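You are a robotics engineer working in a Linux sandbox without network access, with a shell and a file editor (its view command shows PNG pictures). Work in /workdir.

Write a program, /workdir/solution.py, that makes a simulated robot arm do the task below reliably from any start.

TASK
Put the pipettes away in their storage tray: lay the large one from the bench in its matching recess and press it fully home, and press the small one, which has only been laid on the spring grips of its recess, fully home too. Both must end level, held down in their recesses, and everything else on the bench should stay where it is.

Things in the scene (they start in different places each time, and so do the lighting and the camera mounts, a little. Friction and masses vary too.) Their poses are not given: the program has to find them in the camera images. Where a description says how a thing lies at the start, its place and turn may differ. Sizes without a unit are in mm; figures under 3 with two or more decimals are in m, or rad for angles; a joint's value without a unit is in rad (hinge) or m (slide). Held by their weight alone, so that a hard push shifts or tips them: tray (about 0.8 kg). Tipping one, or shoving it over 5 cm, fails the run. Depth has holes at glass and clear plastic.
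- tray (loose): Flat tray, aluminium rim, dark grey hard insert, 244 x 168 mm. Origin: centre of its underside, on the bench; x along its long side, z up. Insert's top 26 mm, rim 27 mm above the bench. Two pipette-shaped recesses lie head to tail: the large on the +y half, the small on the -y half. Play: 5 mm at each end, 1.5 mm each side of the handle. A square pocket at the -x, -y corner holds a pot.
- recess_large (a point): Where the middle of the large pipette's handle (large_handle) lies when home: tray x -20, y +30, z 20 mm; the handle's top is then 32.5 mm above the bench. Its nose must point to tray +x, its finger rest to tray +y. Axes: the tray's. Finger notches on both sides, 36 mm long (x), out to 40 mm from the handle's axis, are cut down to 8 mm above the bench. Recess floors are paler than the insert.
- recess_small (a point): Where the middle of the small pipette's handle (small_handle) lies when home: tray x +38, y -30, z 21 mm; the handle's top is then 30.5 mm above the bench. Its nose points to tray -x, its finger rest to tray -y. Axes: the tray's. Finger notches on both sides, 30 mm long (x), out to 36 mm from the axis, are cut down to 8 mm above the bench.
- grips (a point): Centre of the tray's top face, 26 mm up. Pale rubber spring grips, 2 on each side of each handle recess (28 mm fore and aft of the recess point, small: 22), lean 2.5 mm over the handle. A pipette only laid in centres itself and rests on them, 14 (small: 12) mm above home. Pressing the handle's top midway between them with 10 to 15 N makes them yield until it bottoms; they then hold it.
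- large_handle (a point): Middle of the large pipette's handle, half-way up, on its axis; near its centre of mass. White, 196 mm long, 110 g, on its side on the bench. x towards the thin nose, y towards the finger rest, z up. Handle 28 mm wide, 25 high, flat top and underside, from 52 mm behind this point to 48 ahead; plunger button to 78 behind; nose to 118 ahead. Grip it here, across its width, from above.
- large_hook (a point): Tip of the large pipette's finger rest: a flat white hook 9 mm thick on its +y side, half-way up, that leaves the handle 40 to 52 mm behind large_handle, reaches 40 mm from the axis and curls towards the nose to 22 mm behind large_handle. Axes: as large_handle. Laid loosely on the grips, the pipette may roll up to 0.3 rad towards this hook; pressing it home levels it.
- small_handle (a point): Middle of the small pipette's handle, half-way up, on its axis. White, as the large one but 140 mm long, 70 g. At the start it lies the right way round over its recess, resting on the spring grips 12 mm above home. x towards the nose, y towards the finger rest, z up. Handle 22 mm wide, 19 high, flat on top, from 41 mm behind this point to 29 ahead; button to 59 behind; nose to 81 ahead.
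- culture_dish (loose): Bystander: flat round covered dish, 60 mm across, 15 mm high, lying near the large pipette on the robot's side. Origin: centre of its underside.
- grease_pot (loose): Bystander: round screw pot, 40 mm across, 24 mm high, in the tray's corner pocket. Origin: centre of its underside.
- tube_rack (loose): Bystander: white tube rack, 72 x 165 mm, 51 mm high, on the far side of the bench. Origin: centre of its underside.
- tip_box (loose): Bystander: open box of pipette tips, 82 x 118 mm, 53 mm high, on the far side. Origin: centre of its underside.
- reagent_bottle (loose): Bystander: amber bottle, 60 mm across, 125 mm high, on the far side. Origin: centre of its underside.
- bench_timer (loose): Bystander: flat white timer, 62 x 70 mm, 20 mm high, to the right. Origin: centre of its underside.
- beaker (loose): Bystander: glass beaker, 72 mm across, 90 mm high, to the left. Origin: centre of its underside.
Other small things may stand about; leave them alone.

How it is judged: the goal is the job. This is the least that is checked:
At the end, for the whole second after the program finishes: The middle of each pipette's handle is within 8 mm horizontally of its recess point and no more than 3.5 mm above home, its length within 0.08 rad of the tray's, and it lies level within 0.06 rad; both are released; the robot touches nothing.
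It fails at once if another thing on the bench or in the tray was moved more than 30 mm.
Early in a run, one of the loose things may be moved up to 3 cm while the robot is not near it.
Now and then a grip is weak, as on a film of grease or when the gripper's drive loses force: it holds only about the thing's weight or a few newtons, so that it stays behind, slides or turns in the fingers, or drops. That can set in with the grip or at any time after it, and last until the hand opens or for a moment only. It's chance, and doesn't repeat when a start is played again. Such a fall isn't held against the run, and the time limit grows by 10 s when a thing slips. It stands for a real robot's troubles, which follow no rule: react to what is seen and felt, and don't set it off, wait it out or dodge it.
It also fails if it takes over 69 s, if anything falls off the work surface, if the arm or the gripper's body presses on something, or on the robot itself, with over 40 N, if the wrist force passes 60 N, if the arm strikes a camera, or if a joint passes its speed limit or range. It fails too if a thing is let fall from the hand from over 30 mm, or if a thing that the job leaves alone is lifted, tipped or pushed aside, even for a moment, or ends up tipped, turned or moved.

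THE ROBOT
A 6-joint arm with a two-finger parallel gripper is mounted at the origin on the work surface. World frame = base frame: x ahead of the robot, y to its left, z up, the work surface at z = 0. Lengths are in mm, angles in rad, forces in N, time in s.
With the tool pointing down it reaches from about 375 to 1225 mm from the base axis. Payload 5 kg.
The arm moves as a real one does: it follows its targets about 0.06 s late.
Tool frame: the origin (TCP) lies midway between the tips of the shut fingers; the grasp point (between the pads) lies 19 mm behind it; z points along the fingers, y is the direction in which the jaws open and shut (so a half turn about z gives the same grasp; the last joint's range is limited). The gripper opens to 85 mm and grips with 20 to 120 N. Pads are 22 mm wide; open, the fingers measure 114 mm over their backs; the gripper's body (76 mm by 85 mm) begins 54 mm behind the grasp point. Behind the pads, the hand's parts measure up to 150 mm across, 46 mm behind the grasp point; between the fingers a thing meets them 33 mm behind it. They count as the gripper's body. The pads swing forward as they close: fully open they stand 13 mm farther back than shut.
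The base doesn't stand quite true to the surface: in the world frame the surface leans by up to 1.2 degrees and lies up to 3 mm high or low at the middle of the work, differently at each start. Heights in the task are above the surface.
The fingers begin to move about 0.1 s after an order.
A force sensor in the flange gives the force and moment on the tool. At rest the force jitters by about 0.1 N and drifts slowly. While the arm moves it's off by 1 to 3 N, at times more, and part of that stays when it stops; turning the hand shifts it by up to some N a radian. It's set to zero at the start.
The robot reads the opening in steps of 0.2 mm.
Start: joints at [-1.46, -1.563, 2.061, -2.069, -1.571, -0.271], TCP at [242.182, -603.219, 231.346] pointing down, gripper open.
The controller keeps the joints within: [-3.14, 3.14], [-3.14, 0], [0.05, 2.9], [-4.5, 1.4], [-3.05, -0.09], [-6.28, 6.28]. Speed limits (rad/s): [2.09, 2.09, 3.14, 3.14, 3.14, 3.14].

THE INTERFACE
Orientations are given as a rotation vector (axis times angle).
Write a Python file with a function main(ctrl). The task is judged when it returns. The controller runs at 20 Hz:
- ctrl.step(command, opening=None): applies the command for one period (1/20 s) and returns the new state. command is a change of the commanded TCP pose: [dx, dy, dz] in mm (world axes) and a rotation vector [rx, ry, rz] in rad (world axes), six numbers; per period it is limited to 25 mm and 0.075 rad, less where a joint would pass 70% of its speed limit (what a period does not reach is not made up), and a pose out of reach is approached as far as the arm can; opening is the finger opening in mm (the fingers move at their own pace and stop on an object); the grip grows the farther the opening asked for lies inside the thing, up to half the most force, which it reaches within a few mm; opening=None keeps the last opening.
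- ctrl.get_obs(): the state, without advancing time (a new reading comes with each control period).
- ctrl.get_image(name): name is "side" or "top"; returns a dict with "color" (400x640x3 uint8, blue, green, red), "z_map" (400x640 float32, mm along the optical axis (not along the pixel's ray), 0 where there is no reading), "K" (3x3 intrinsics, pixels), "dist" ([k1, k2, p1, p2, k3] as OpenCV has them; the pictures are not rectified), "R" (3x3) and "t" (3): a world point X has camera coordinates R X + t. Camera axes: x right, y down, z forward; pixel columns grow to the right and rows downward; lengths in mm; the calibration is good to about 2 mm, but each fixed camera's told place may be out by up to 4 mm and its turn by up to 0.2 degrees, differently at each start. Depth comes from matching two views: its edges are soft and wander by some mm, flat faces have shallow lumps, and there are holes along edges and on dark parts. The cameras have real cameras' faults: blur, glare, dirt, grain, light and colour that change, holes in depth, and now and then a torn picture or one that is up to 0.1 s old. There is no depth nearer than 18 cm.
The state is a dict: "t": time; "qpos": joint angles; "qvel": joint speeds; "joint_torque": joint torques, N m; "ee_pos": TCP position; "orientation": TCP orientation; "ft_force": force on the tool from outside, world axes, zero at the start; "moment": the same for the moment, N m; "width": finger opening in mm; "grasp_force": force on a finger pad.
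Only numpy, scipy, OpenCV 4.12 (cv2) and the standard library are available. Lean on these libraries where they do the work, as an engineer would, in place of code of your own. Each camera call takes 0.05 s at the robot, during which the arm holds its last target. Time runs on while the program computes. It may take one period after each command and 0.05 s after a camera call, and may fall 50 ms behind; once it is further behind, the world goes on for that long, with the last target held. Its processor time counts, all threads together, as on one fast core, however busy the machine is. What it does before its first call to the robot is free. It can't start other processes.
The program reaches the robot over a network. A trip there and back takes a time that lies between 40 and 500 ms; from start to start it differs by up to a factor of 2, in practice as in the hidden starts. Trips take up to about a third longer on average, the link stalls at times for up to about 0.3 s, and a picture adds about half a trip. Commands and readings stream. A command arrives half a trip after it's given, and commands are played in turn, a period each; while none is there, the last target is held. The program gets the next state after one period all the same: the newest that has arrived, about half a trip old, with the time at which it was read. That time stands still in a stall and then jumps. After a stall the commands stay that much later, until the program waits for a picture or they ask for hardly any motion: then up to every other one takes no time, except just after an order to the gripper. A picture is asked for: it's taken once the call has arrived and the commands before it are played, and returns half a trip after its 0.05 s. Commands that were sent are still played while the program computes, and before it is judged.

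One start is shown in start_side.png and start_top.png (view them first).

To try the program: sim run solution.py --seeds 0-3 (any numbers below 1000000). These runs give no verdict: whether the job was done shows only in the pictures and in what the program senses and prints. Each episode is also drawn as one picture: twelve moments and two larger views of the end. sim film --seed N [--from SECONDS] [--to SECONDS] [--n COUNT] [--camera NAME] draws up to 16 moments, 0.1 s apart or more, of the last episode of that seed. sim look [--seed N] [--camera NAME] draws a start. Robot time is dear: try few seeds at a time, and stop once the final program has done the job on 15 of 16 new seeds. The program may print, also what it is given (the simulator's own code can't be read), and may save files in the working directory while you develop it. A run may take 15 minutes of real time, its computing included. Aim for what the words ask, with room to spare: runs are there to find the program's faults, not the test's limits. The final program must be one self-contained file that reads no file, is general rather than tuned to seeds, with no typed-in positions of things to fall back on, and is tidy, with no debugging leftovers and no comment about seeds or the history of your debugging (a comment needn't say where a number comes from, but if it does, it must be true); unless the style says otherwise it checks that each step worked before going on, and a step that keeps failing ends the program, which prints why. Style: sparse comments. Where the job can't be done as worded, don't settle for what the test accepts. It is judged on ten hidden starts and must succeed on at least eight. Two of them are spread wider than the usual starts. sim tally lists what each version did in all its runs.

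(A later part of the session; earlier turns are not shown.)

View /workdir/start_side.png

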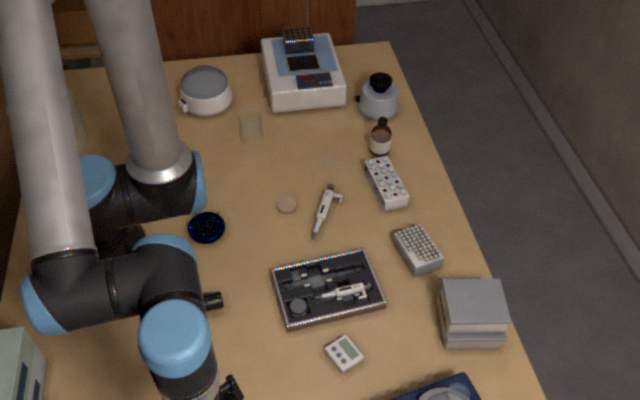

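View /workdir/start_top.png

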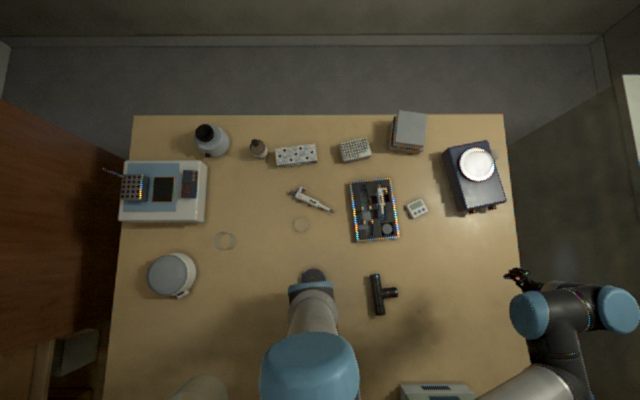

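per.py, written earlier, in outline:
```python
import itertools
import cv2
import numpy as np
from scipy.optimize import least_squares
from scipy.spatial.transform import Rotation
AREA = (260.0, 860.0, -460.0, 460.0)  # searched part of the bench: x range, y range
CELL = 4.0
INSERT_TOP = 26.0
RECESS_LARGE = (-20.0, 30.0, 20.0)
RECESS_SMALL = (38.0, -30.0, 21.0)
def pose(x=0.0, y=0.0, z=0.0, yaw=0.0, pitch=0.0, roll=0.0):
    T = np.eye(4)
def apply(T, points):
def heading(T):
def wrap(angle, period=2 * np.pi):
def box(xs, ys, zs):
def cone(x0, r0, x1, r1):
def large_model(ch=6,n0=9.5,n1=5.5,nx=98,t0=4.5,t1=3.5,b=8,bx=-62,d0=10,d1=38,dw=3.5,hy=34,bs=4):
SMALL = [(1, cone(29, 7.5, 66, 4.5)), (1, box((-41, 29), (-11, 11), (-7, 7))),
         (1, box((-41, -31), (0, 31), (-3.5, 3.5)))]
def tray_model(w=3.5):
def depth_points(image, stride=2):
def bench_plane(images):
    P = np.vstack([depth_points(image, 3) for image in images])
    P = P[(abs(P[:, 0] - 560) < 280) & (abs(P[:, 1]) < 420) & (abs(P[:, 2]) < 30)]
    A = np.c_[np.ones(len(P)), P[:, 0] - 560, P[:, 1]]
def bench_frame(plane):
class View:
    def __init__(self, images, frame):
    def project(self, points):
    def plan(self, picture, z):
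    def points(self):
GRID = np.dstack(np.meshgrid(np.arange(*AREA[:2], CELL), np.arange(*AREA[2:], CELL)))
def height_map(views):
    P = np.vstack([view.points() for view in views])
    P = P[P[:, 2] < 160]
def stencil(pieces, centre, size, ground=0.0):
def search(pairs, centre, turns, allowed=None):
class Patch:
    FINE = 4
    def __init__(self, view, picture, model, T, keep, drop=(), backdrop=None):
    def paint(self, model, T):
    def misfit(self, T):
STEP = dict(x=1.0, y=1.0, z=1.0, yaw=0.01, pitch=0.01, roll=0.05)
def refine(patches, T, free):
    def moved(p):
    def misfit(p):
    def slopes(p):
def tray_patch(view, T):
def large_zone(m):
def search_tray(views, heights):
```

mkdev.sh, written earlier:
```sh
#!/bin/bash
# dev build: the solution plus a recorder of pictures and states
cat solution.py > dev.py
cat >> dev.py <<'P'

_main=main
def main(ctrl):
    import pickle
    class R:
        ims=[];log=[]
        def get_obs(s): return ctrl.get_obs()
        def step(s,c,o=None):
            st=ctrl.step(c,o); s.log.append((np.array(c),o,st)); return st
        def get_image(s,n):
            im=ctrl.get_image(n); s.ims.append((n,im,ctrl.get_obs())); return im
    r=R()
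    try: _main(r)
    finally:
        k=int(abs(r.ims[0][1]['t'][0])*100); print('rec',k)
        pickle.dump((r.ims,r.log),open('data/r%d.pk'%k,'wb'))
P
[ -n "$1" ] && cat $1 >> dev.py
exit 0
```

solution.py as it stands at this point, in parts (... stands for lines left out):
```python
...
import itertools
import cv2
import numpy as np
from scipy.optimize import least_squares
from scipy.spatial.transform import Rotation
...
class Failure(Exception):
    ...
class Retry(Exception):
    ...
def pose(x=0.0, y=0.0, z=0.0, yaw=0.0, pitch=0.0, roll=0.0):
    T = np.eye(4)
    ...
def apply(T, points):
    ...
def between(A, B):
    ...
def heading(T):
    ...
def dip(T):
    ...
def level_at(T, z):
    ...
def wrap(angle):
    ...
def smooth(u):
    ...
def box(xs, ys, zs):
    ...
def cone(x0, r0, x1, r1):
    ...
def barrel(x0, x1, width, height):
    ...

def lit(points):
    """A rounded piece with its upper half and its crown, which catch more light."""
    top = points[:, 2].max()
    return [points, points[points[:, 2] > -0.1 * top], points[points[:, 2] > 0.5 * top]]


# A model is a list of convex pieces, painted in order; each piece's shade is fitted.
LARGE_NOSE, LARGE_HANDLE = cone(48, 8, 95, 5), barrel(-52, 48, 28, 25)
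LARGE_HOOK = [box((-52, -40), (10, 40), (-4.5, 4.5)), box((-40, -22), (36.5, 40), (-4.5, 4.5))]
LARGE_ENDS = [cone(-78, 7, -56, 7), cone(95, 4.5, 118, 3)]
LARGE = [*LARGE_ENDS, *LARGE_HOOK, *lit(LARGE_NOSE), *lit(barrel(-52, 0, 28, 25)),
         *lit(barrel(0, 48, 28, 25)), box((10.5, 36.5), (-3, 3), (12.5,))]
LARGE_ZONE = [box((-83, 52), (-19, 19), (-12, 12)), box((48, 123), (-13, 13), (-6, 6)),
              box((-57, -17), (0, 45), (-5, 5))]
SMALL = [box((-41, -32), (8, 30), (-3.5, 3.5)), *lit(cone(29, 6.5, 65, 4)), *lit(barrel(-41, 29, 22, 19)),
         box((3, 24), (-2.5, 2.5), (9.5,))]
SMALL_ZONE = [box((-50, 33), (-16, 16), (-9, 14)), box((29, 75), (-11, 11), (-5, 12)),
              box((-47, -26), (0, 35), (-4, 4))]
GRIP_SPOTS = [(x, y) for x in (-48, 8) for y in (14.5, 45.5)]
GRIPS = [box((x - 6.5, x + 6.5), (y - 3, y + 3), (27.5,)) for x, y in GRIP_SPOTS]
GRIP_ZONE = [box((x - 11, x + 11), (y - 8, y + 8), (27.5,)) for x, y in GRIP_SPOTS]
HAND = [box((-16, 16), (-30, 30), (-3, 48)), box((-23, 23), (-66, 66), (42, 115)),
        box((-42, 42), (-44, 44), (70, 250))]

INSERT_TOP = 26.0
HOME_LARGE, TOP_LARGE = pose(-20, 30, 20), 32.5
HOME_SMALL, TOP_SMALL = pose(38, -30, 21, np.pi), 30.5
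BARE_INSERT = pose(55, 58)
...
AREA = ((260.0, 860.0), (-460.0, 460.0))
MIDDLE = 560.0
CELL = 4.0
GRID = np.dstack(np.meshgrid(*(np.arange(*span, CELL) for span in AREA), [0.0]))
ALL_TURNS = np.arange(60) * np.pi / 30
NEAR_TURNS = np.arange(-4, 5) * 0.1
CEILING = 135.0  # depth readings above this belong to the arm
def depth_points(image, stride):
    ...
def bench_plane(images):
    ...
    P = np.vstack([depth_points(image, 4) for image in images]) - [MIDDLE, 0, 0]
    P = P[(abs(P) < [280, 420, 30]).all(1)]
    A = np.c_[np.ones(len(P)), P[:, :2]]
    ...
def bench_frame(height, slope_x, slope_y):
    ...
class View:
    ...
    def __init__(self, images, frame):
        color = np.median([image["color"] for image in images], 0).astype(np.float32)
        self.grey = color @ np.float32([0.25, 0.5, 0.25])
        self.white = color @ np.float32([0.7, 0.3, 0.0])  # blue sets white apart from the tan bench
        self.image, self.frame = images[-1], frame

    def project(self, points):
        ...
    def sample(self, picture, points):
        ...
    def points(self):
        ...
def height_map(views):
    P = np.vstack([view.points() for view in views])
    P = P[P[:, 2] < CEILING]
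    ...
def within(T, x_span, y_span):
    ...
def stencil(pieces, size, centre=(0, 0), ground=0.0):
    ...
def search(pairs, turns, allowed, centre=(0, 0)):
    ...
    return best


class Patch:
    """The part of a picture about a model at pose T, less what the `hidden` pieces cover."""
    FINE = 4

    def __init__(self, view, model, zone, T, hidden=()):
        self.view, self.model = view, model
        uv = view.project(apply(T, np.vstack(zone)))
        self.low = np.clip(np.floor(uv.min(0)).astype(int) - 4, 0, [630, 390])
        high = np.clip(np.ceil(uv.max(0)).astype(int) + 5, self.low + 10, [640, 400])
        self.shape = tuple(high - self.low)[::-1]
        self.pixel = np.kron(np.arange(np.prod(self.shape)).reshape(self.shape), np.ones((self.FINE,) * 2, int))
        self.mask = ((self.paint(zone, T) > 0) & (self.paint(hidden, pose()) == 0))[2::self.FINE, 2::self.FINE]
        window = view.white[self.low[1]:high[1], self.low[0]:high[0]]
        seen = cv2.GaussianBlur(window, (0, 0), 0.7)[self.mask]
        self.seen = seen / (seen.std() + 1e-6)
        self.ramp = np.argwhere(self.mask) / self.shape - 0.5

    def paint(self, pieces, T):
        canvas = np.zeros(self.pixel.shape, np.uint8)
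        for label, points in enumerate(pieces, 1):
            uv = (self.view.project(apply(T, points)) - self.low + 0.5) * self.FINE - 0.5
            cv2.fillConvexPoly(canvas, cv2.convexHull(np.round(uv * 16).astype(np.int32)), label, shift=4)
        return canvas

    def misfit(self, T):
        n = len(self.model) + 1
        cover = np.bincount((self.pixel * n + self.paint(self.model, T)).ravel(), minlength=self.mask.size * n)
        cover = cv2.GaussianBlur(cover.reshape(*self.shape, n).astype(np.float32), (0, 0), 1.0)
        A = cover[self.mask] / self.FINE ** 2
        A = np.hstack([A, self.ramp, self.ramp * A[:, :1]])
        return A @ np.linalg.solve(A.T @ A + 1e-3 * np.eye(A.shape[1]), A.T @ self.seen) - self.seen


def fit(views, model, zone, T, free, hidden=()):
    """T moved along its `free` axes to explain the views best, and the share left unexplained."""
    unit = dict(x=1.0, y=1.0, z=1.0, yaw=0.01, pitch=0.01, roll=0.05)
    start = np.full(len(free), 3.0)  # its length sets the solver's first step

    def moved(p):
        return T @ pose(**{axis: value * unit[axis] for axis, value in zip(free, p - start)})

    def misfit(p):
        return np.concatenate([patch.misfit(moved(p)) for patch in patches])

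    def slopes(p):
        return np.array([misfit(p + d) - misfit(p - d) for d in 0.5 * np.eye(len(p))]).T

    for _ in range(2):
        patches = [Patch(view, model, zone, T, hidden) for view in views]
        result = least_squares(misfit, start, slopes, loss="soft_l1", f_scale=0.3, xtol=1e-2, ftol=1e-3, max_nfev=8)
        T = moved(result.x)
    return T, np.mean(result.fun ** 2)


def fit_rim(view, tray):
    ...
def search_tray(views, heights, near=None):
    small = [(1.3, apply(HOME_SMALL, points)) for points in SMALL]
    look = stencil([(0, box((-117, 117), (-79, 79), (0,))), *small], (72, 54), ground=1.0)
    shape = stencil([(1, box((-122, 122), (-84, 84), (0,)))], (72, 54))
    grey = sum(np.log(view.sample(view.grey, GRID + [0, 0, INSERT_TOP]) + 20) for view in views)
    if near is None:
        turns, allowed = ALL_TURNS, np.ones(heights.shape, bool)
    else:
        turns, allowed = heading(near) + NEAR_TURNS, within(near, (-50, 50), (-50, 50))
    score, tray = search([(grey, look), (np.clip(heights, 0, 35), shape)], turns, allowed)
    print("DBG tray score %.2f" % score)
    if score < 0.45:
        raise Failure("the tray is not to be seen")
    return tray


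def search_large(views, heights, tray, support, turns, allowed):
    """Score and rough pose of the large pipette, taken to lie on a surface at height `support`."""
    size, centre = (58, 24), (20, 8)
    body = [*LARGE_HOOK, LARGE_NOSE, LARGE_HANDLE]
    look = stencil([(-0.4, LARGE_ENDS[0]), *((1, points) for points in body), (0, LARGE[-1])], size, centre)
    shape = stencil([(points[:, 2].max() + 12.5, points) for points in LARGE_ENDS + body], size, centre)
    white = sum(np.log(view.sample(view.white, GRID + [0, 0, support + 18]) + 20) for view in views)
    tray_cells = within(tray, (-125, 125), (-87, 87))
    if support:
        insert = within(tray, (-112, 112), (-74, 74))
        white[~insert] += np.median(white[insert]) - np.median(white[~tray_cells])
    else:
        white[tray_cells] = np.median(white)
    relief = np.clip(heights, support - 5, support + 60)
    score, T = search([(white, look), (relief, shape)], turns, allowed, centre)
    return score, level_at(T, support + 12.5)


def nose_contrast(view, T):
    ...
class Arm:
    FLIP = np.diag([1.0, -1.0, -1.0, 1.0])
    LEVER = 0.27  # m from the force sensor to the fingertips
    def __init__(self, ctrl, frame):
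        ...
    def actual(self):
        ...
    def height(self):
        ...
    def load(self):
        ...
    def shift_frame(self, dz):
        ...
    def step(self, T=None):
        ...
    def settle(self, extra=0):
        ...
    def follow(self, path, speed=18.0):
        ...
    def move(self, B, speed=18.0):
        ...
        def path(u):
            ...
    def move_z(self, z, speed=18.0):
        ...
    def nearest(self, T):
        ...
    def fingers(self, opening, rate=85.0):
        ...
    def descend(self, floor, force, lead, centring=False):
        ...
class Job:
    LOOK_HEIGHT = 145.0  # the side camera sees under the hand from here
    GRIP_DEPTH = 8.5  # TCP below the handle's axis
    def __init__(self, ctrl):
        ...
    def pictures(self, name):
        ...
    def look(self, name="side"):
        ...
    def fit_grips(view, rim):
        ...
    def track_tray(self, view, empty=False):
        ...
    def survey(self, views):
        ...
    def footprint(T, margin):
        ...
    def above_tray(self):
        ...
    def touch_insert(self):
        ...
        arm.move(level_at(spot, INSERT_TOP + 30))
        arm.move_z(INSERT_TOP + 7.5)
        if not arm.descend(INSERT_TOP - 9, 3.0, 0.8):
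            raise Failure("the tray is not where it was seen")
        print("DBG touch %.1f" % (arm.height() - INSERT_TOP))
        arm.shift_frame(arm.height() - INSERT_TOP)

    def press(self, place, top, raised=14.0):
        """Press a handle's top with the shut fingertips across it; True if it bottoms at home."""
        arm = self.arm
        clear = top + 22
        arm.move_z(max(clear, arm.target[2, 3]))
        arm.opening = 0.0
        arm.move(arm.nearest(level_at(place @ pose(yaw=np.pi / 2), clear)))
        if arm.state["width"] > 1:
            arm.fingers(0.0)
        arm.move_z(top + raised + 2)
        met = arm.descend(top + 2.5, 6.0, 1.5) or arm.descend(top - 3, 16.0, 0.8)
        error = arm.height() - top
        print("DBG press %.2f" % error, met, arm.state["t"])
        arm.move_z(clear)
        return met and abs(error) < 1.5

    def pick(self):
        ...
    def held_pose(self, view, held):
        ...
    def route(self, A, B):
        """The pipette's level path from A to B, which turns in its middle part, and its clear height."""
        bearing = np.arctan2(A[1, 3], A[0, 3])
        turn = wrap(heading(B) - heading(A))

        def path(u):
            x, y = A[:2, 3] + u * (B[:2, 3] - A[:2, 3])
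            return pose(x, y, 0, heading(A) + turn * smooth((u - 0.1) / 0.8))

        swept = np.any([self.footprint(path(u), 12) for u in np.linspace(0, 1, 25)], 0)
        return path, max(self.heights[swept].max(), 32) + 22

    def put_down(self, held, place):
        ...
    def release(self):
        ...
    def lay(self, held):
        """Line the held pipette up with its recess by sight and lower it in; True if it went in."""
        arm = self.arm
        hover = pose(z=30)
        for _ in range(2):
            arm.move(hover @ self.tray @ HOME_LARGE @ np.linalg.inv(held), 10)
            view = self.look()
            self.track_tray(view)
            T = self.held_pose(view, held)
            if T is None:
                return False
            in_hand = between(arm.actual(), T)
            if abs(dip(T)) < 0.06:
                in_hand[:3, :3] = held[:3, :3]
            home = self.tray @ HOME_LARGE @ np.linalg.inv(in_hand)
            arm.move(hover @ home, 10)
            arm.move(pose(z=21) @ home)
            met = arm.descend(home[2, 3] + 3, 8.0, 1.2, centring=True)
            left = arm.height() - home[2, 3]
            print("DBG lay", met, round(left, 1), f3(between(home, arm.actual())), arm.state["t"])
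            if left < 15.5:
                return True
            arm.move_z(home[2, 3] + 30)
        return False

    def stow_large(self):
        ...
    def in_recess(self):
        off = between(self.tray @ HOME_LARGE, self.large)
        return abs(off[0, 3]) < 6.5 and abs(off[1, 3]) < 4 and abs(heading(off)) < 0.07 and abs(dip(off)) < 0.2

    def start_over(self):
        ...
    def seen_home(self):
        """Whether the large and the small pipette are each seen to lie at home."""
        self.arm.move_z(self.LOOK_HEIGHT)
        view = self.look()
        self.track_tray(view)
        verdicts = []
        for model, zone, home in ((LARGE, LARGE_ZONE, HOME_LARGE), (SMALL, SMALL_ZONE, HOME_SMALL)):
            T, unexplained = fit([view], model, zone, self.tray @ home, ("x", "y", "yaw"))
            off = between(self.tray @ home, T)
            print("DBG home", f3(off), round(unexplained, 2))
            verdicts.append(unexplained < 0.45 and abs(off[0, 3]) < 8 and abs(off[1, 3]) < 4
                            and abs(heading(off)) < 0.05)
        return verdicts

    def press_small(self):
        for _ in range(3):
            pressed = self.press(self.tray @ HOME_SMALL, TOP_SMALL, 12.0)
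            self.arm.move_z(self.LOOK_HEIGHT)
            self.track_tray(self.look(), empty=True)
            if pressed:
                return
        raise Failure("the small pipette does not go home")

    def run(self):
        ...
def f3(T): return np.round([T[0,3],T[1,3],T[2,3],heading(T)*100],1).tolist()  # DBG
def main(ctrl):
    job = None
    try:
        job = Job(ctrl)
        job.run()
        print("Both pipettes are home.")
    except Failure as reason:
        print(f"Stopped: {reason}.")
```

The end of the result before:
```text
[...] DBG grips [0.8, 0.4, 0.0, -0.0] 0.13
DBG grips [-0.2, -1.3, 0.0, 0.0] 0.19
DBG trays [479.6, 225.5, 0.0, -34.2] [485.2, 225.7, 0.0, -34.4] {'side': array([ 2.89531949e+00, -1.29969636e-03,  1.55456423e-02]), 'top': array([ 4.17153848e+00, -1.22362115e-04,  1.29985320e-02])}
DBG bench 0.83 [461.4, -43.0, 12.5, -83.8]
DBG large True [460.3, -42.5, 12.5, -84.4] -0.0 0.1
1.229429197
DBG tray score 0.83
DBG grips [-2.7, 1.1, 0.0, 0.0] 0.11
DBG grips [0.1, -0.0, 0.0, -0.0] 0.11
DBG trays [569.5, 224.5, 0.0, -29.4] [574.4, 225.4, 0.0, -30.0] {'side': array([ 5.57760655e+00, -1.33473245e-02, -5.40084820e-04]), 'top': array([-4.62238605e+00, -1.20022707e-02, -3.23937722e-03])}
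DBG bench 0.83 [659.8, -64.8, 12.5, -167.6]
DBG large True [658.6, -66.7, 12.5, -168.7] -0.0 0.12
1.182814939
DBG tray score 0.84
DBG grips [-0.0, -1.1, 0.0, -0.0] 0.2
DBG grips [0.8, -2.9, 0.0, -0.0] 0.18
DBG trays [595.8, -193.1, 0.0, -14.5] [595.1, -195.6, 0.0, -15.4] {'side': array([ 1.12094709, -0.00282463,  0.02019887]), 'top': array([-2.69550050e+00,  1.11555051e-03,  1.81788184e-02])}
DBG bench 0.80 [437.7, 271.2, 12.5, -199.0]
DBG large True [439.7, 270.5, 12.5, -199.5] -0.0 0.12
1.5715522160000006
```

```bash
cd /workdir; cat > t8.py <<'E'
import solution as S,pickle,glob,time,numpy as np,cv2
from solution import *
np.set_printoptions(suppress=True,linewidth=200,precision=2)
rng=np.random.default_rng(0)
import per
D=pickle.load(open('data/D.pk','rb'))
def xyz(T): return [T[0,3],T[1,3],heading(T)*100]
t=time.process_time()
for v0,A,B in D:
    v=View(v0.images[:3],v0.frame); rim=fit_rim(v,A)
    g=np.array([xyz(between(rim,fit([v],GRIPS,GRIP_ZONE,rim@pose(*rng.normal(0,1,2)),('x','y'))[0])) for i in range(5)])
    p=np.array([xyz(between(B,fit([v],LARGE,LARGE_ZONE,B@pose(*rng.normal(0,3,2),0,rng.normal(0,.04)),('x','y','yaw'))[0])) for i in range(5)])
    print(g.mean(0)[:2],g.std(0)[:2],p.mean(0),p.std(0))
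print(time.process_time()-t)
E
OMP_NUM_THREADS=1 python3 t8.py
```

```text
[-0.38 -0.75] [0.13 0.21] [ 1.68  0.52 -0.09] [0.21 0.22 0.35]
[-0.53  0.01] [0.33 1.5 ] [ 0.35 -0.4  -1.31] [0.25 0.35 0.28]
[1.2 0.4] [0.59 1.23] [1.92 1.32 0.32] [0.21 0.29 0.35]
[-0.34  0.79] [0.3  0.23] [ 0.7  -0.85 -1.01] [0.28 0.18 0.79]
[-0.75 -1.09] [0.15 0.15] [ 2.1  -0.31 -0.71] [0.6  0.93 1.17]
[-0.17 -0.28] [1.4  1.11] [ 0.9 -0.6 -0.4] [0.26 1.53 1.24]
[0.67 0.17] [0.25 0.18] [ 1.46 -2.44  0.83] [0.19 0.23 0.61]
[-0.44 -1.17] [0.33 0.38] [ 1.06  0.16 -0.95] [0.78 1.47 3.65]
[-0.51 -0.91] [0.11 0.19] [ 0.97  0.25 -0.84] [0.18 1.2  1.37]
[-0.07 -0.35] [0.54 0.26] [ 0.52 -0.01 -1.66] [0.25 0.31 0.51]
[-0.15 -0.92] [0.09 0.32] [1.65 1.24 1.48] [0.93 2.69 2.78]
[ 0.49 -1.77] [0.88 1.97] [ 0.05 -0.11 -0.43] [0.09 0.04 0.12]
5.964083965
```

```bash
cd /workdir; python3 - <<'E'
s=open('solution.py').read()
def rep(a,b):
    global s
    assert s.count(a)==1,a
    s=s.replace(a,b)
rep('''# A model is a list of convex pieces, painted in order; each piece's shade is fitted.
''','''def pale(*pieces):
    return [(True, points) for points in pieces]


def dark(*pieces):
    return [(False, points) for points in pieces]


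# A model is a list of pale and dark convex pieces, painted in order. Its zone is what is looked at.
''')
rep('''LARGE = [*LARGE_ENDS, *LARGE_HOOK, *lit(LARGE_NOSE), *lit(barrel(-52, 0, 28, 25)),
         *lit(barrel(0, 48, 28, 25)), box((10.5, 36.5), (-3, 3), (12.5,))]''','''LARGE_DISPLAY = box((10.5, 36.5), (-3, 3), (12.5,))
LARGE = (dark(*LARGE_ENDS) + pale(*LARGE_HOOK, *lit(LARGE_NOSE))
         + pale(*lit(barrel(-52, 0, 28, 25)), *lit(barrel(0, 48, 28, 25))) + dark(LARGE_DISPLAY))''')
rep('''SMALL = [box((-41, -32), (8, 30), (-3.5, 3.5)), *lit(cone(29, 6.5, 65, 4)), *lit(barrel(-41, 29, 22, 19)),
         box((3, 24), (-2.5, 2.5), (9.5,))]''','''SMALL = (pale(box((-41, -32), (8, 30), (-3.5, 3.5)), *lit(cone(29, 6.5, 65, 4)), *lit(barrel(-41, 29, 22, 19)))
         + dark(box((3, 24), (-2.5, 2.5), (9.5,))))''')
rep("GRIPS = [box((x - 6.5, x + 6.5), (y - 3, y + 3), (27.5,)) for x, y in GRIP_SPOTS]","GRIPS = pale(*(box((x - 6.5, x + 6.5), (y - 3, y + 3), (27.0,)) for x, y in GRIP_SPOTS))")
rep("(y - 8, y + 8), (27.5,)","(y - 9, y + 9), (27.0,)")
rep("for points in SMALL]","for is_pale, points in SMALL if is_pale]")
rep("(0, LARGE[-1])","(0, LARGE_DISPLAY)")
rep('''def __init__(self, view, model, zone, T, hidden=()):
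        self.view, self.model = view, model
''','''def __init__(self, view, model, zone, T, hidden, stiffness):
        self.view, self.stiffness = view, stiffness
        self.pieces = [points for _, points in model]
        self.pale = np.array([False] + [is_pale for is_pale, _ in model])
''')
a=s.index("    def misfit(self, T):"); b=s.index("def fit(views")
s=s[:a]+'''    def misfit(self, T):
        """What is left after fitting the shades; `stiffness` ties the pale pieces to a common one."""
        n = len(self.pale)
        cover = np.bincount((self.pixel * n + self.paint(self.pieces, T)).ravel(), minlength=self.mask.size * n)
        cover = cv2.GaussianBlur(cover.reshape(*self.shape, n).astype(np.float32), (0, 0), 1.0)
        cover = cover[self.mask] / self.FINE ** 2
        A = np.c_[cover, cover @ self.pale, self.ramp, self.ramp * cover[:, :1]]
        tie = np.r_[self.pale * self.stiffness * (cover ** 2).sum(0), np.zeros(5)]
        shades = np.linalg.solve(A.T @ A + np.diag(tie + 1e-3), A.T @ self.seen)
        return np.r_[A @ shades - self.seen, np.sqrt(tie) * shades]


'''+s[b:]
rep('''    for _ in range(2):
        patches = [Patch(view, model, zone, T, hidden) for view in views]''','''    for stiffness in (10.0, 0.3):
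        patches = [Patch(view, model, zone, T, hidden, stiffness) for view in views]''')
rep("misfit(p + d) - misfit(p - d) for d in 0.5 * np.eye(len(p))]).T","misfit(p + d) - misfit(p - d) for d in np.eye(len(p))]).T / 2")
rep("color @ np.float32([0.7, 0.3, 0.0])","color @ np.float32([0.55, 0.45, 0.0])")
rep("    FINE = 4","    FINE = 6")
rep("[2::self.FINE, 2::self.FINE]","[3::self.FINE, 3::self.FINE]")
open('solution.py','w').write(s)
E
OMP_NUM_THREADS=1 python3 t8.py
cat > t9.py <<'E'
from solution import *
import pickle,glob
rng=np.random.default_rng(0)
for f in sorted(glob.glob('data/e1*')):
    d=pickle.load(open(f,'rb')); fr=bench_frame(*d['pl'][0]); dz=d['dz']; print(f)
    T=pose(z=-dz)@d['T']
    for k in('lifted','hover','hover0','laid','end'):
        v=View(d['shots'][k]['side'],fr)
        if k!='lifted':T=fit_rim(v,T)
        o=d['shots'][k]['o']; H=pose(*o['ee_pos']); H[:3,:3]=Rotation.from_rotvec(o['orientation']).as_matrix(); H=pose(z=-dz)@np.linalg.inv(d['frame'])@H@Arm.FLIP
        for i in range(3):
          N=pose(*rng.normal(0,3,2))
          if k[0]=='h' or k=='lifted':
            B,e=fit([v],LARGE,LARGE_ZONE,H@pose(z=9)@N,('x','y','pitch'),[apply(H,p) for p in HAND]); print(k,f3(between(H if k=='lifted' else T@HOME_LARGE,B)),'%.3f %.2f %.2f'%(dip(B),e,nose_contrast(v,B)))
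          else:
            B,e=fit([v],LARGE,LARGE_ZONE,T@HOME_LARGE@N,('x','y','yaw')); C,e2=fit([v],SMALL,SMALL_ZONE,T@HOME_SMALL@N,('x','y','yaw'))
            print(k,f3(between(T@HOME_LARGE,B)),round(e,2),f3(between(T@HOME_SMALL,C)),round(e2,2))
    v=View(d['shots']['start']['side'],fr); T=fit_rim(v,T); C,e2=fit([v],SMALL,SMALL_ZONE,T@HOME_SMALL,('x','y','yaw')); print('raised',f3(between(T@HOME_SMALL,C)),round(e2,2))
E
OMP_NUM_THREADS=1 python3 t9.py
```

```text
[-0.36  0.42] [0.08 0.01] [ 1.19  0.56 -0.11] [0.08 0.04 0.07]
[-0.27 -0.3 ] [0.03 0.04] [ 0.55 -0.09 -0.63] [0.1  0.06 0.1 ]
[1.46 0.6 ] [0.04 0.04] [ 1.82  1.9  -0.07] [0.2 0.1 0.2]
[-0.05  0.47] [0.12 0.06] [ 0.45  2.87 -2.2 ] [0.35 3.53 2.34]
[-0.54  1.23] [0.01 0.02] [ 2.7  -1.31  0.4 ] [0.24 0.24 0.12]
[-0.59 -0.49] [0.11 0.29] [ 1.06 -1.86  0.28] [0.05 0.16 0.17]
[0.9  0.57] [0.01 0.02] [ 1.17 -1.88 -0.06] [0.09 0.28 0.42]
[ 0.73 -0.11] [0.02 0.07] [ 0.39 -1.23  0.78] [0.32 0.18 0.53]
[ 0.16 -0.98] [0.03 0.02] [ 0.72 -0.29 -0.11] [0.07 0.04 0.03]
[-0.5   0.45] [0.05 0.03] [ 0.56  0.83 -1.13] [0.05 0.14 0.19]
[-0.08  1.37] [0.04 0.02] [1.29 0.81 1.67] [1.15 2.46 2.57]
[ 0.21 -0.28] [0.12 0.33] [ 0.12 -0.25  0.08] [0.11 0.09 0.14]
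7.00948351
data/e1_54484.pk
lifted [-3.9, 2.8, 9.0, -0.0] 0.102 0.04 0.57
lifted [-4.8, 2.9, 9.0, -0.0] 0.112 0.04 0.57
lifted [-4.2, 2.8, 9.0, -0.0] 0.105 0.04 0.57
hover [3.0, 5.9, 28.9, 0.1] -0.028 0.20 2.41
hover [2.8, 5.9, 28.9, 0.1] -0.023 0.20 2.48
hover [2.8, 6.0, 28.9, 0.1] -0.025 0.20 2.41
hover0 [3.2, -25.9, 28.9, 0.1] -0.051 0.13 3.58
hover0 [3.2, -26.0, 28.9, 0.1] -0.052 0.14 3.57
hover0 [3.1, -26.0, 28.9, 0.1] -0.047 0.14 3.56
laid [4.4, 0.2, 0.0, 0.4] 0.13 [0.6, -0.5, 0.0, -1.3] 0.22
laid [4.4, 0.2, 0.0, 0.4] 0.13 [0.8, -0.3, 0.0, -1.2] 0.22
laid [4.3, 0.3, 0.0, 0.3] 0.13 [0.7, -0.5, 0.0, -1.2] 0.22
end [4.8, 0.4, 0.0, -0.0] 0.14 [0.7, -0.6, 0.0, -1.3] 0.23
end [4.8, 0.2, 0.0, 0.2] 0.14 [0.7, -0.5, 0.0, -1.5] 0.23
end [4.9, 0.1, 0.0, 0.6] 0.14 [0.8, -0.6, 0.0, -1.1] 0.23
raised [-3.7, -6.3, 0.0, -1.0] 0.19
data/e1_55417.pk
lifted [-5.0, 1.8, 9.0, -0.0] 0.069 0.06 0.58
lifted [-5.7, 2.1, 9.0, -0.0] 0.072 0.06 0.58
lifted [-5.2, 2.0, 9.0, 0.0] 0.075 0.06 0.58
hover [-0.4, 2.3, 28.9, -0.1] 0.031 0.04 2.51
hover [-0.2, 2.3, 28.9, -0.1] 0.033 0.04 2.60
hover [-0.2, 2.3, 28.9, -0.1] 0.033 0.04 2.60
hover0 [-1.3, -26.8, 29.0, -0.1] 0.034 0.04 2.56
hover0 [-1.2, -26.7, 29.0, -0.1] 0.034 0.04 2.49
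hover0 [-1.3, -26.7, 29.0, -0.1] 0.035 0.04 2.55
laid [-1.2, 2.2, 0.0, -0.4] 0.11 [-1.9, -2.4, 0.0, -0.5] 0.1
laid [-1.2, 2.3, 0.0, -0.6] 0.1 [-1.9, -2.1, 0.0, -1.1] 0.1
laid [-1.2, 2.1, 0.0, -0.4] 0.1 [-1.9, -2.2, 0.0, -1.0] 0.1
end [0.6, 3.9, 0.0, -1.7] 0.11 [-2.0, -2.1, 0.0, -0.6] 0.11
end [0.6, 3.4, 0.0, -1.3] 0.1 [-1.8, -2.8, 0.0, 0.2] 0.1
end [0.6, 4.0, 0.0, -1.7] 0.11 [-2.1, -1.7, 0.0, -1.4] 0.1
raised [-0.1, -11.7, 0.0, -2.4] 0.12
```

```bash
cd /workdir; python3 - <<'E'
s=open('solution.py').read()
def rep(a,b):
    global s
    assert s.count(a)==1,a
    s=s.replace(a,b)
rep('''            T, unexplained = fit([view], model, zone, self.tray @ home, ("x", "y", "yaw"))
''','''            showing = [(is_pale, np.maximum(points, [-np.inf, -np.inf, 1.0])) for is_pale, points in model]
            T, unexplained = fit([view], showing, zone, self.tray @ home, ("x", "y", "yaw"))
''')
rep("abs(off[1, 3]) < 4\n","abs(off[1, 3]) < 4.5\n")
a=s.index("    def press_small(self):"); b=s.index("def f3(")
s=s[:a]+'''    def seat_small(self):
        for _ in range(3):
            pressed = self.press(self.tray @ HOME_SMALL, TOP_SMALL, 12.0)
            self.arm.move_z(self.LOOK_HEIGHT)
            self.track_tray(self.look(), empty=True)
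            if pressed:
                return
        raise Failure("the small pipette does not go home")

    def seat_large(self):
        for _ in range(4):
            try:
                place = self.tray @ HOME_LARGE if self.in_recess() else self.stow_large()
                if self.press(place, TOP_LARGE, 14.0):
                    return
                raise Retry("the large pipette did not go home")
            except Retry as trouble:
                print(f"Starting over: {trouble}.")
                self.start_over()
        raise Failure("the large pipette could not be put away in four tries")

    def confirm(self):
        large, small = self.seen_home()
        if not large:
            self.press(self.tray @ HOME_LARGE, TOP_LARGE, 14.0)
        if not small:
            self.press(self.tray @ HOME_SMALL, TOP_SMALL, 12.0)
        if not (large and small or all(self.seen_home())):
            raise Failure("both pipettes were pressed home, but are not both seen to stay there")

    def run(self):
        self.arm.opening = 0.0
        self.above_tray()
        self.track_tray(self.look(), empty=True)
        self.touch_insert()
        self.seat_small()
        self.seat_large()
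        self.confirm()


'''+s[b:]
rep("raised=14.0","raised")
rep("        bearing = np.arctan2(A[1, 3], A[0, 3])\n        turn = wrap(heading(B)","        turn = wrap(heading(B)")
rep("    job = None\n    try:\n        job = Job(ctrl)\n        job.run()","    try:\n        Job(ctrl).run()")
open('solution.py','w').write(s)
E
./mkdev.sh; sim run dev.py --seeds 2-5
```

```text
seed 2: ran (41.87 s, 2.45 s of it while the program computed)
  peaks (forces smoothed over 0.04 s; joint_speed as a share of its limit): {'wrist_N': 24.74, 'joint_speed': 0.4}
  printed:
    DBG tray score 0.83
    DBG grips [-2.0, 0.6, 0.0, -0.0] 0.11
    DBG grips [0.1, 0.5, 0.0, 0.0] 0.21
    DBG trays [572.3, 136.1, 0.0, -28.8] [571.9, 127.1, 0.0, -28.4] {'side': array([-7.00464602,  0.0102743 ,  0.01633672]), 'top': array([1.50748899, 0.00687887, 0.01263563])}
    DBG bench 0.72 [492.4, -264.2, 12.5, -251.3]
    DBG large True [491.8, -262.3, 12.5, -251.6] -0.0 0.15
    DBG tray score 0.83
    DBG track [0.1, 1.0, 0.0, 0.2]
    DBG grips [-0.2, -1.1, 0.0, -0.0] 0.12
    DBG touch 2.1
    DBG press -0.03 True 12.375
    DBG tray score 0.81
    DBG track [-1.5, -1.5, 0.0, -0.2]
    DBG grips [1.5, 0.7, 0.0, -0.0] 0.12
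    DBG relook 0.70 0.15 [-0.0, 0.2, 0.0, -0.4] 0.8614422
    DBG grip 25.92 58.85495614260435 21.7667
    DBG carry height 62.6
    DBG held [-2.6, -3.0, -0.2, 0.0] 0.062 0.10 nose 0.68
    DBG tray score 0.68
    DBG track [1.9, 1.2, 0.0, 0.1]
    DBG held [9.0, 9.2, 0.0, 0.0] 0.015 0.04 nose 1.79
    DBG lay False 3.0 [-0.0, 2.6, 3.0, -0.0] 32.0333
    DBG press 0.16 True 38.2917
    DBG tray score 0.75
    DBG track [1.7, -1.2, 0.0, -0.3]
    DBG home [-0.2, 1.5, 0.0, 0.8] 0.08
    DBG home [1.5, -0.3, 0.0, -3.8] 0.16
    Both pipettes are home.
    rec 56497
seed 3: stopped at 79.00 s: out of time (79.0 s, 3.28 s of it while the program computed)
  peaks (forces smoothed over 0.04 s; joint_speed as a share of its limit): {'wrist_N': 26.04, 'joint_speed': 0.53}
  printed:
    Traceback (most recent call last):
      File "/workdir/dev.py", line 782, in main
        try: _main(r)
             ~~~~~^^^
      File "/workdir/dev.py", line 766, in main
        Job(ctrl).run()
        ~~~~~~~~~~~~~^^
      File "/workdir/dev.py", line 758, in run
        self.confirm()
        ~~~~~~~~~~~~^^
      File "/workdir/dev.py", line 743, in confirm
        large, small = self.seen_home()
                       ~~~~~~~~~~~~~~^^
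      File "/workdir/dev.py", line 709, in seen_home
        view = self.look()
      File "/workdir/dev.py", line 506, in look
        return View(self.pictures(name), self.frames[name])
                    ~~~~~~~~~~~~~^^^^^^
      File "/workdir/dev.py", line 502, in pictures
        return [self.ctrl.get_image(name) for _ in range(3)]
                ~~~~~~~~~~~~~~~~~~~^^^^^^
      File "/workdir/dev.py", line 780, in get_image
        im=ctrl.get_image(n); s.ims.append((n,im,ctrl.get_obs())); return im
    Over: ended
    
    During handling of the above exception, another exception occurred:
    
    Traceback (most recent call last):
      File "/workdir/dev.py", line 785, in main
        pickle.dump((r.ims,r.log),open('data/r%d.pk'%k,'wb'))
        ~~~~~~~~~~~^^^^^^^^^^^^^^^^^^^^^^^^^^^^^^^^^^^^^^^^^^
    OSError: [Errno 27] File too large
    DBG tray score 0.82
    DBG grips [-0.3, 0.5, 0.0, 0.0] 0.12
    DBG grips [-0.2, -0.3, 0.0, 0.0] 0.18
    DBG trays [607.6, -214.3, 0.0, 5.8] [606.4, -215.8, 0.0, 5.8] {'side': array([-7.09089606e+00,  2.18876737e-02,  2.50791728e-03]), 'top': array([-1.35936532,  0.02110189,  0.00246536])}
    DBG bench 0.79 [590.9, 101.4, 12.5, -188.5]
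    DBG large True [592.7, 101.9, 12.5, -191.6] -0.0 0.12
    DBG tray score 0.78
    DBG track [0.3, -0.5, 0.0, 0.0]
    DBG grips [-0.3, 0.5, 0.0, 0.0] 0.12
    DBG touch 0.6
    DBG press -0.45 True 13.2
    DBG tray score 0.69
    DBG track [0.1, -0.1, 0.0, -0.2]
    DBG grips [-0.2, 0.4, 0.0, -0.0] 0.12
    DBG relook 0.79 0.14 [-0.5, 0.1, 0.0, -0.1] 0.8868309
    DBG grip 25.92 58.94812071695924 22.9583
    DBG carry height 54.0
    DBG held [-15.5, 1.0, 0.2, -0.0] 0.185 0.05 nose 1.12
    Starting over: the pipette did not sit right in the fingers.
    DBG tray score 0.81
    DBG track [-0.5, -0.0, 0.0, -0.1]
    DBG bench 0.80 [594.7, 100.2, 12.5, -188.5]
    DBG large True [594.2, 101.2, 12.5, -191.2] -0.0 0.12
    DBG relook 0.76 0.14 [-0.1, 0.0, 0.0, -0.2] 0.89487743
    DBG grip 27.540000000000003 9.260095842182636 45.7917
    DBG carry height 54.0
    Starting over: the pipette slipped out of the fingers.
    DBG tray score 0.81
    DBG track [-0.5, -0.0, 0.0, -0.1]
    DBG bench 0.80 [594.7, 100.2, 12.5, -188.5]
    DBG large True [595.9, 101.4, 12.5, -190.4] -0.0 0.12
    DBG relook 0.79 0.13 [-0.2, -0.1, 0.0, -0.4] 0.9179748
    DBG grip 25.92 59.00993007235229 61.5583
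    DBG carry height 54.0
    DBG held [-10.4, 1.5, 0.1, 0.0] 0.127 0.03 nose 1.16
    DBG tray score 0.70
    DBG track [-0.1, -0.0, 0.0, -0.1]
    DBG held [0.2, -0.9, 0.0, 0.0] 0.008 0.08 nose 9.19
    DBG lay False 3.2 [0.0, 1.9, 3.2, -0.0] 71.15
    DBG press -0.22 True 77.65
    rec 54156
seed 4: ran (58.63 s, 2.86 s of it while the program computed)
  peaks (forces smoothed over 0.04 s; joint_speed as a share of its limit): {'wrist_N': 22.46, 'joint_speed': 0.4}
  printed:
    DBG tray score 0.84
    DBG grips [-1.9, 0.8, 0.0, 0.0] 0.1
    DBG grips [-0.4, 0.5, 0.0, 0.0] 0.12
    DBG trays [570.2, 224.0, 0.0, -29.4] [574.1, 226.1, 0.0, -30.0] {'side': array([ 5.60061316e+00, -1.33021507e-02, -8.19529821e-04]), 'top': array([-4.44113458e+00, -1.19401178e-02, -3.45815329e-03])}
    DBG bench 0.80 [659.8, -64.8, 12.5, -167.6]
    DBG large True [658.4, -66.1, 12.5, -169.0] -0.0 0.14
    DBG tray score 0.81
    DBG track [0.0, 0.7, 0.0, 0.4]
    DBG grips [0.2, -1.0, 0.0, -0.0] 0.1
    DBG touch 2.6
    DBG press -0.26 True 12.2083
    DBG tray score 0.79
    DBG track [-1.5, -1.5, 0.0, -0.3]
    DBG grips [1.9, 0.9, 0.0, 0.0] 0.11
    DBG relook 0.74 0.14 [-1.1, 0.2, 0.0, -0.0] 0.816924
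    DBG grip 25.92 59.4000568985939 20.4583
    DBG carry height 62.3
    DBG held [-16.8, 1.7, 0.2, 0.0] 0.291 0.05 nose 0.88
    Starting over: the pipette did not sit right in the fingers.
    DBG tray score 0.81
    DBG track [-0.4, 0.1, 0.0, -0.0]
    DBG bench 0.81 [655.8, -64.4, 12.5, -167.6]
    DBG large True [655.4, -65.9, 12.5, -168.7] -0.0 0.14
    DBG relook 0.76 0.13 [-1.1, 0.3, 0.0, -0.0] 0.8603095
    DBG grip 25.92 59.40829100087285 41.35
    DBG carry height 56.5
    DBG held [-10.0, -0.6, -0.1, 0.0] 0.110 0.06 nose 0.81
    DBG tray score 0.69
    DBG track [1.8, 1.8, 0.0, 0.1]
    DBG held [-4.7, 0.2, -0.0, -0.0] 0.016 0.04 nose 3.09
    DBG lay False 3.1 [-0.0, 1.8, 3.1, -0.0] 49.6167
    DBG press -0.32 True 55.4167
    DBG tray score 0.75
    DBG track [-1.8, -1.7, 0.0, -0.1]
    DBG home [3.1, 1.5, 0.0, -0.1] 0.07
    DBG home [-0.6, -0.2, 0.0, -2.2] 0.12
    Both pipettes are home.
    rec 53087
seed 5: ran (62.92 s, 2.87 s of it while the program computed)
  peaks (forces smoothed over 0.04 s; joint_speed as a share of its limit): {'wrist_N': 22.77, 'joint_speed': 0.54}
  printed:
    DBG tray score 0.84
    DBG grips [-0.1, 1.4, 0.0, -0.0] 0.2
    DBG grips [0.2, -0.5, 0.0, -0.0] 0.25
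    DBG trays [596.2, -190.7, 0.0, -14.5] [594.9, -193.2, 0.0, -15.3] {'side': array([ 1.24347998, -0.00230843,  0.02048589]), 'top': array([-2.82986093e+00,  4.54235725e-04,  1.82882283e-02])}
    DBG bench 0.77 [439.4, 274.8, 12.5, -199.0]
    DBG large True [439.8, 270.5, 12.5, -199.7] -0.0 0.14
    DBG tray score 0.80
    DBG track [-0.0, -1.6, 0.0, 0.1]
    DBG grips [-0.8, 0.5, 0.0, -0.0] 0.28
    DBG touch 0.8
    DBG press -0.06 True 12.1833
    DBG tray score 0.68
    DBG track [-0.3, -0.1, 0.0, -0.5]
    DBG grips [-0.2, 0.6, 0.0, 0.0] 0.26
    DBG relook 0.69 0.17 [2.1, -0.2, 0.0, -1.7] 0.5587629
    DBG grip 25.92 58.80037860944867 21.925
    DBG carry height 54.0
    DBG held [-14.0, -7.6, 0.4, 0.0] 0.171 0.05 nose 0.43
    Starting over: the pipette did not sit right in the fingers.
    DBG tray score 0.84
    DBG track [0.6, 0.3, 0.0, 0.2]
    DBG bench 0.78 [439.4, 274.8, 12.5, -199.0]
    DBG large True [438.7, 270.9, 12.5, -198.9] -0.0 0.14
    DBG relook 0.73 0.14 [1.9, -0.2, 0.0, -2.4] 0.6096467
    DBG grip 25.92 58.78693973645568 44.2583
    DBG carry height 54.0
    DBG held [-12.1, -7.3, 0.4, -0.0] 0.154 0.05 nose 0.46
    DBG tray score 0.72
    DBG track [0.5, 0.2, 0.0, 0.2]
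    DBG held [-2.6, -0.8, -0.0, -0.0] 0.002 0.11 nose 2.42
    DBG lay False 3.1 [-0.1, -0.3, 3.1, -0.0] 53.0917
    DBG press -0.27 True 59.5417
    DBG tray score 0.77
    DBG track [0.5, 0.1, 0.0, 0.3]
    DBG home [1.5, -0.8, 0.0, 0.8] 0.12
    DBG home [-2.5, 0.7, 0.0, -2.0] 0.19
    Both pipettes are home.
    rec 53823
seed 2 drawn, picture: /workdir/pics/film_12_2.png
seed 3 drawn, picture: /workdir/pics/film_12_3.png
seed 4 drawn, picture: /workdir/pics/film_12_4.png
seed 5 drawn, picture: /workdir/pics/film_12_5.png
4 run
```

View /workdir/pics/film_12_3.png

```bash
cd /workdir; ls -la data; rm data/r54156.pk; cat > t10.py <<'E'
from solution import *
import solution as S
import pickle,glob
np.set_printoptions(suppress=True,linewidth=200,precision=1)
for f in sorted(glob.glob('data/r*.pk')):
    ims,log=pickle.load(open(f,'rb')); G=[ims[i:i+3] for i in range(0,len(ims),3)]
    fr=bench_frame(*bench_plane([x[1] for x in G[0]])); v=View([x[1] for x in G[0]],fr)
    T=search_tray([v],height_map([v])); T=fit([v],GRIPS,GRIP_ZONE,fit_rim(v,T),('x','y'))[0]; print(f)
    for g in G:
        if g[0][0]!='side': continue
        v=View([x[1] for x in g],fr); a=f3(between(T,fit_rim(v,T))); v.grey=np.log(v.grey+5); b=f3(between(T,fit_rim(v,T)))
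        print('  %.1f'%g[0][2]['t'],g[0][2]['ee_pos'],a,b)
E
OMP_NUM_THREADS=1 python3 t10.py
```

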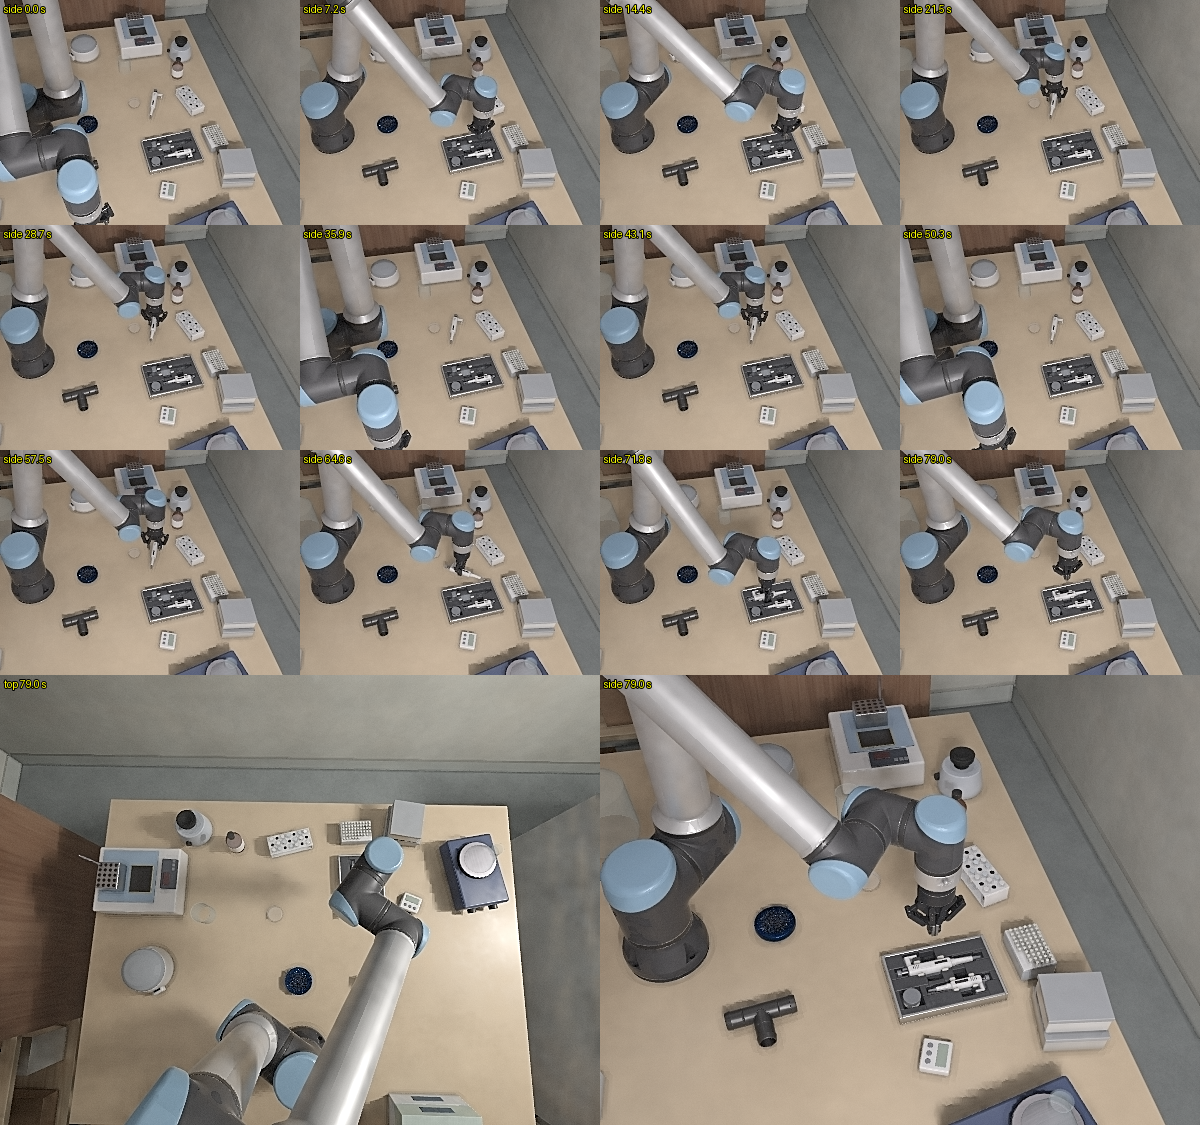

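```text
total 561756
drwxr-xr-x 2 agent agent      4096 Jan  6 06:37 .
drwxr-xr-x 4 agent agent      4096 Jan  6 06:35 ..
-rw-r--r-- 1 agent agent 147489049 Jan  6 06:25 D.pk
-rw-r--r-- 1 agent agent  14339792 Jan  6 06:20 c0_54156.pkl
-rw-r--r-- 1 agent agent  14339792 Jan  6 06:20 c1_56497.pkl
-rw-r--r-- 1 agent agent  14339792 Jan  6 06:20 c2_54484.pkl
-rw-r--r-- 1 agent agent  14339792 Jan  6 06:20 c3_55417.pkl
-rw-r--r-- 1 agent agent  14339792 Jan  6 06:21 c4_53087.pkl
-rw-r--r-- 1 agent agent  14339792 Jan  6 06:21 c5_53823.pkl
-rw-r--r-- 1 agent agent  50412704 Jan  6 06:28 e1_54484.pk
-rw-r--r-- 1 agent agent  50436625 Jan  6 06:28 e1_55417.pk
-rw-r--r-- 1 agent agent  65129697 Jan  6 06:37 r53087.pk
-rw-r--r-- 1 agent agent  65163832 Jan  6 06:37 r53823.pk
-rw-r--r-- 1 agent agent  67108864 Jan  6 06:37 r54156.pk
-rw-r--r-- 1 agent agent  43431792 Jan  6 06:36 r56497.pk
DBG tray score 0.82
data/r53087.pk
  0.1 [ 242.2 -603.2  231.3] [1.9, -0.7, 0.0, 0.0] [-0.1, 1.3, 0.0, 0.3]
  5.4 [574.  225.4 145. ] [0.0, 0.7, 0.0, 0.4] [-0.0, 1.2, 0.0, 0.4]
  13.6 [602.  185.4 147.3] [0.3, 0.7, 0.0, 0.2] [0.2, 1.1, 0.0, 0.0]
  15.6 [660.2 -65.8 147.1] [-4.8, -5.3, 0.0, 4.0] [-4.5, -4.1, 0.0, 6.6]
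  21.5 [659.  -65.9  56.1] [-0.1, 0.4, 0.0, 0.4] [-0.8, 0.8, 0.0, 1.1]
  31.1 [ 242.2 -603.2  233.9] [-1.8, -0.6, 0.0, 0.0] [0.2, 1.7, 0.0, 0.1]
  35.3 [657.3 -65.5 147.1] [-0.9, -0.5, 0.0, 0.8] [-0.7, 1.2, 0.0, 1.6]
  42.3 [656.  -65.7  50.3] [-0.7, 0.3, 0.0, 0.4] [-2.3, 0.4, 0.0, 1.7]
  45.3 [562.6 259.6  44.2] [0.4, 1.0, 0.0, 0.1] [0.2, 1.3, 0.0, 0.2]
  56.8 [571.2 261.1 147.5] [-1.5, -0.7, 0.0, 0.0] [0.4, 1.2, 0.0, 0.2]
DBG tray score 0.82
data/r53823.pk
  0.1 [ 242.2 -603.2  231.4] [0.1, -1.4, 0.0, -0.0] [0.6, -1.3, 0.0, -0.0]
  4.4 [ 595.7 -194.7  140.4] [0.0, -1.6, 0.0, 0.1] [0.6, -1.5, 0.0, 0.1]
  13.6 [ 628.  -230.8  140.5] [0.2, -1.5, 0.0, -0.2] [1.4, -1.9, 0.0, -0.3]
  16.5 [439.9 267.7 150.4] [0.2, -1.5, 0.0, -0.2] [0.8, -1.5, 0.0, -0.2]
  23.0 [439.7 269.6  51.1] [0.2, -1.5, 0.0, -0.1] [0.8, -1.5, 0.0, -0.2]
  33.6 [ 242.2 -603.2  232.1] [0.3, -1.4, 0.0, -0.2] [0.8, -1.3, 0.0, -0.2]
  38.9 [438.8 268.1 150.3] [0.2, -1.5, 0.0, -0.2] [0.8, -1.4, 0.0, -0.2]
  45.3 [438.6 270.   51.1] [0.2, -1.5, 0.0, -0.2] [0.8, -1.4, 0.0, -0.2]
  48.9 [ 579.4 -161.    38.5] [0.2, -1.5, 0.0, -0.2] [0.5, -1.6, 0.0, -0.1]
  60.9 [ 582.2 -162.9  141.9] [0.2, -1.6, 0.0, -0.1] [0.5, -1.6, 0.0, -0.1]
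DBG tray score 0.81
data/r56497.pk
  0.1 [ 242.2 -603.2  231.3] [-1.4, -0.6, 0.0, -0.0] [0.2, 1.4, 0.0, 0.1]
  5.2 [570.9 129.5 144.2] [-1.6, -0.7, 0.0, 0.0] [0.2, 1.4, 0.0, 0.1]
  13.8 [598.8  89.9 146. ] [-1.3, -0.5, 0.0, -0.1] [-1.9, -0.7, 0.0, -0.1]
  16.1 [ 490.6 -264.4  140. ] [1.9, -0.6, 0.0, -0.5] [1.2, -0.3, 0.0, -0.4]
  22.9 [ 491.3 -263.    49.3] [2.5, -0.2, 0.0, -0.5] [0.9, -1.0, 0.0, 1.6]
  26.8 [561.1 165.5  43.5] [0.6, 0.6, 0.0, 0.0] [0.6, 1.0, 0.0, -0.0]
  39.7 [551.9 160.8 146.6] [-1.2, -0.6, 0.0, -0.0] [-2.0, -0.9, 0.0, 0.1]
```

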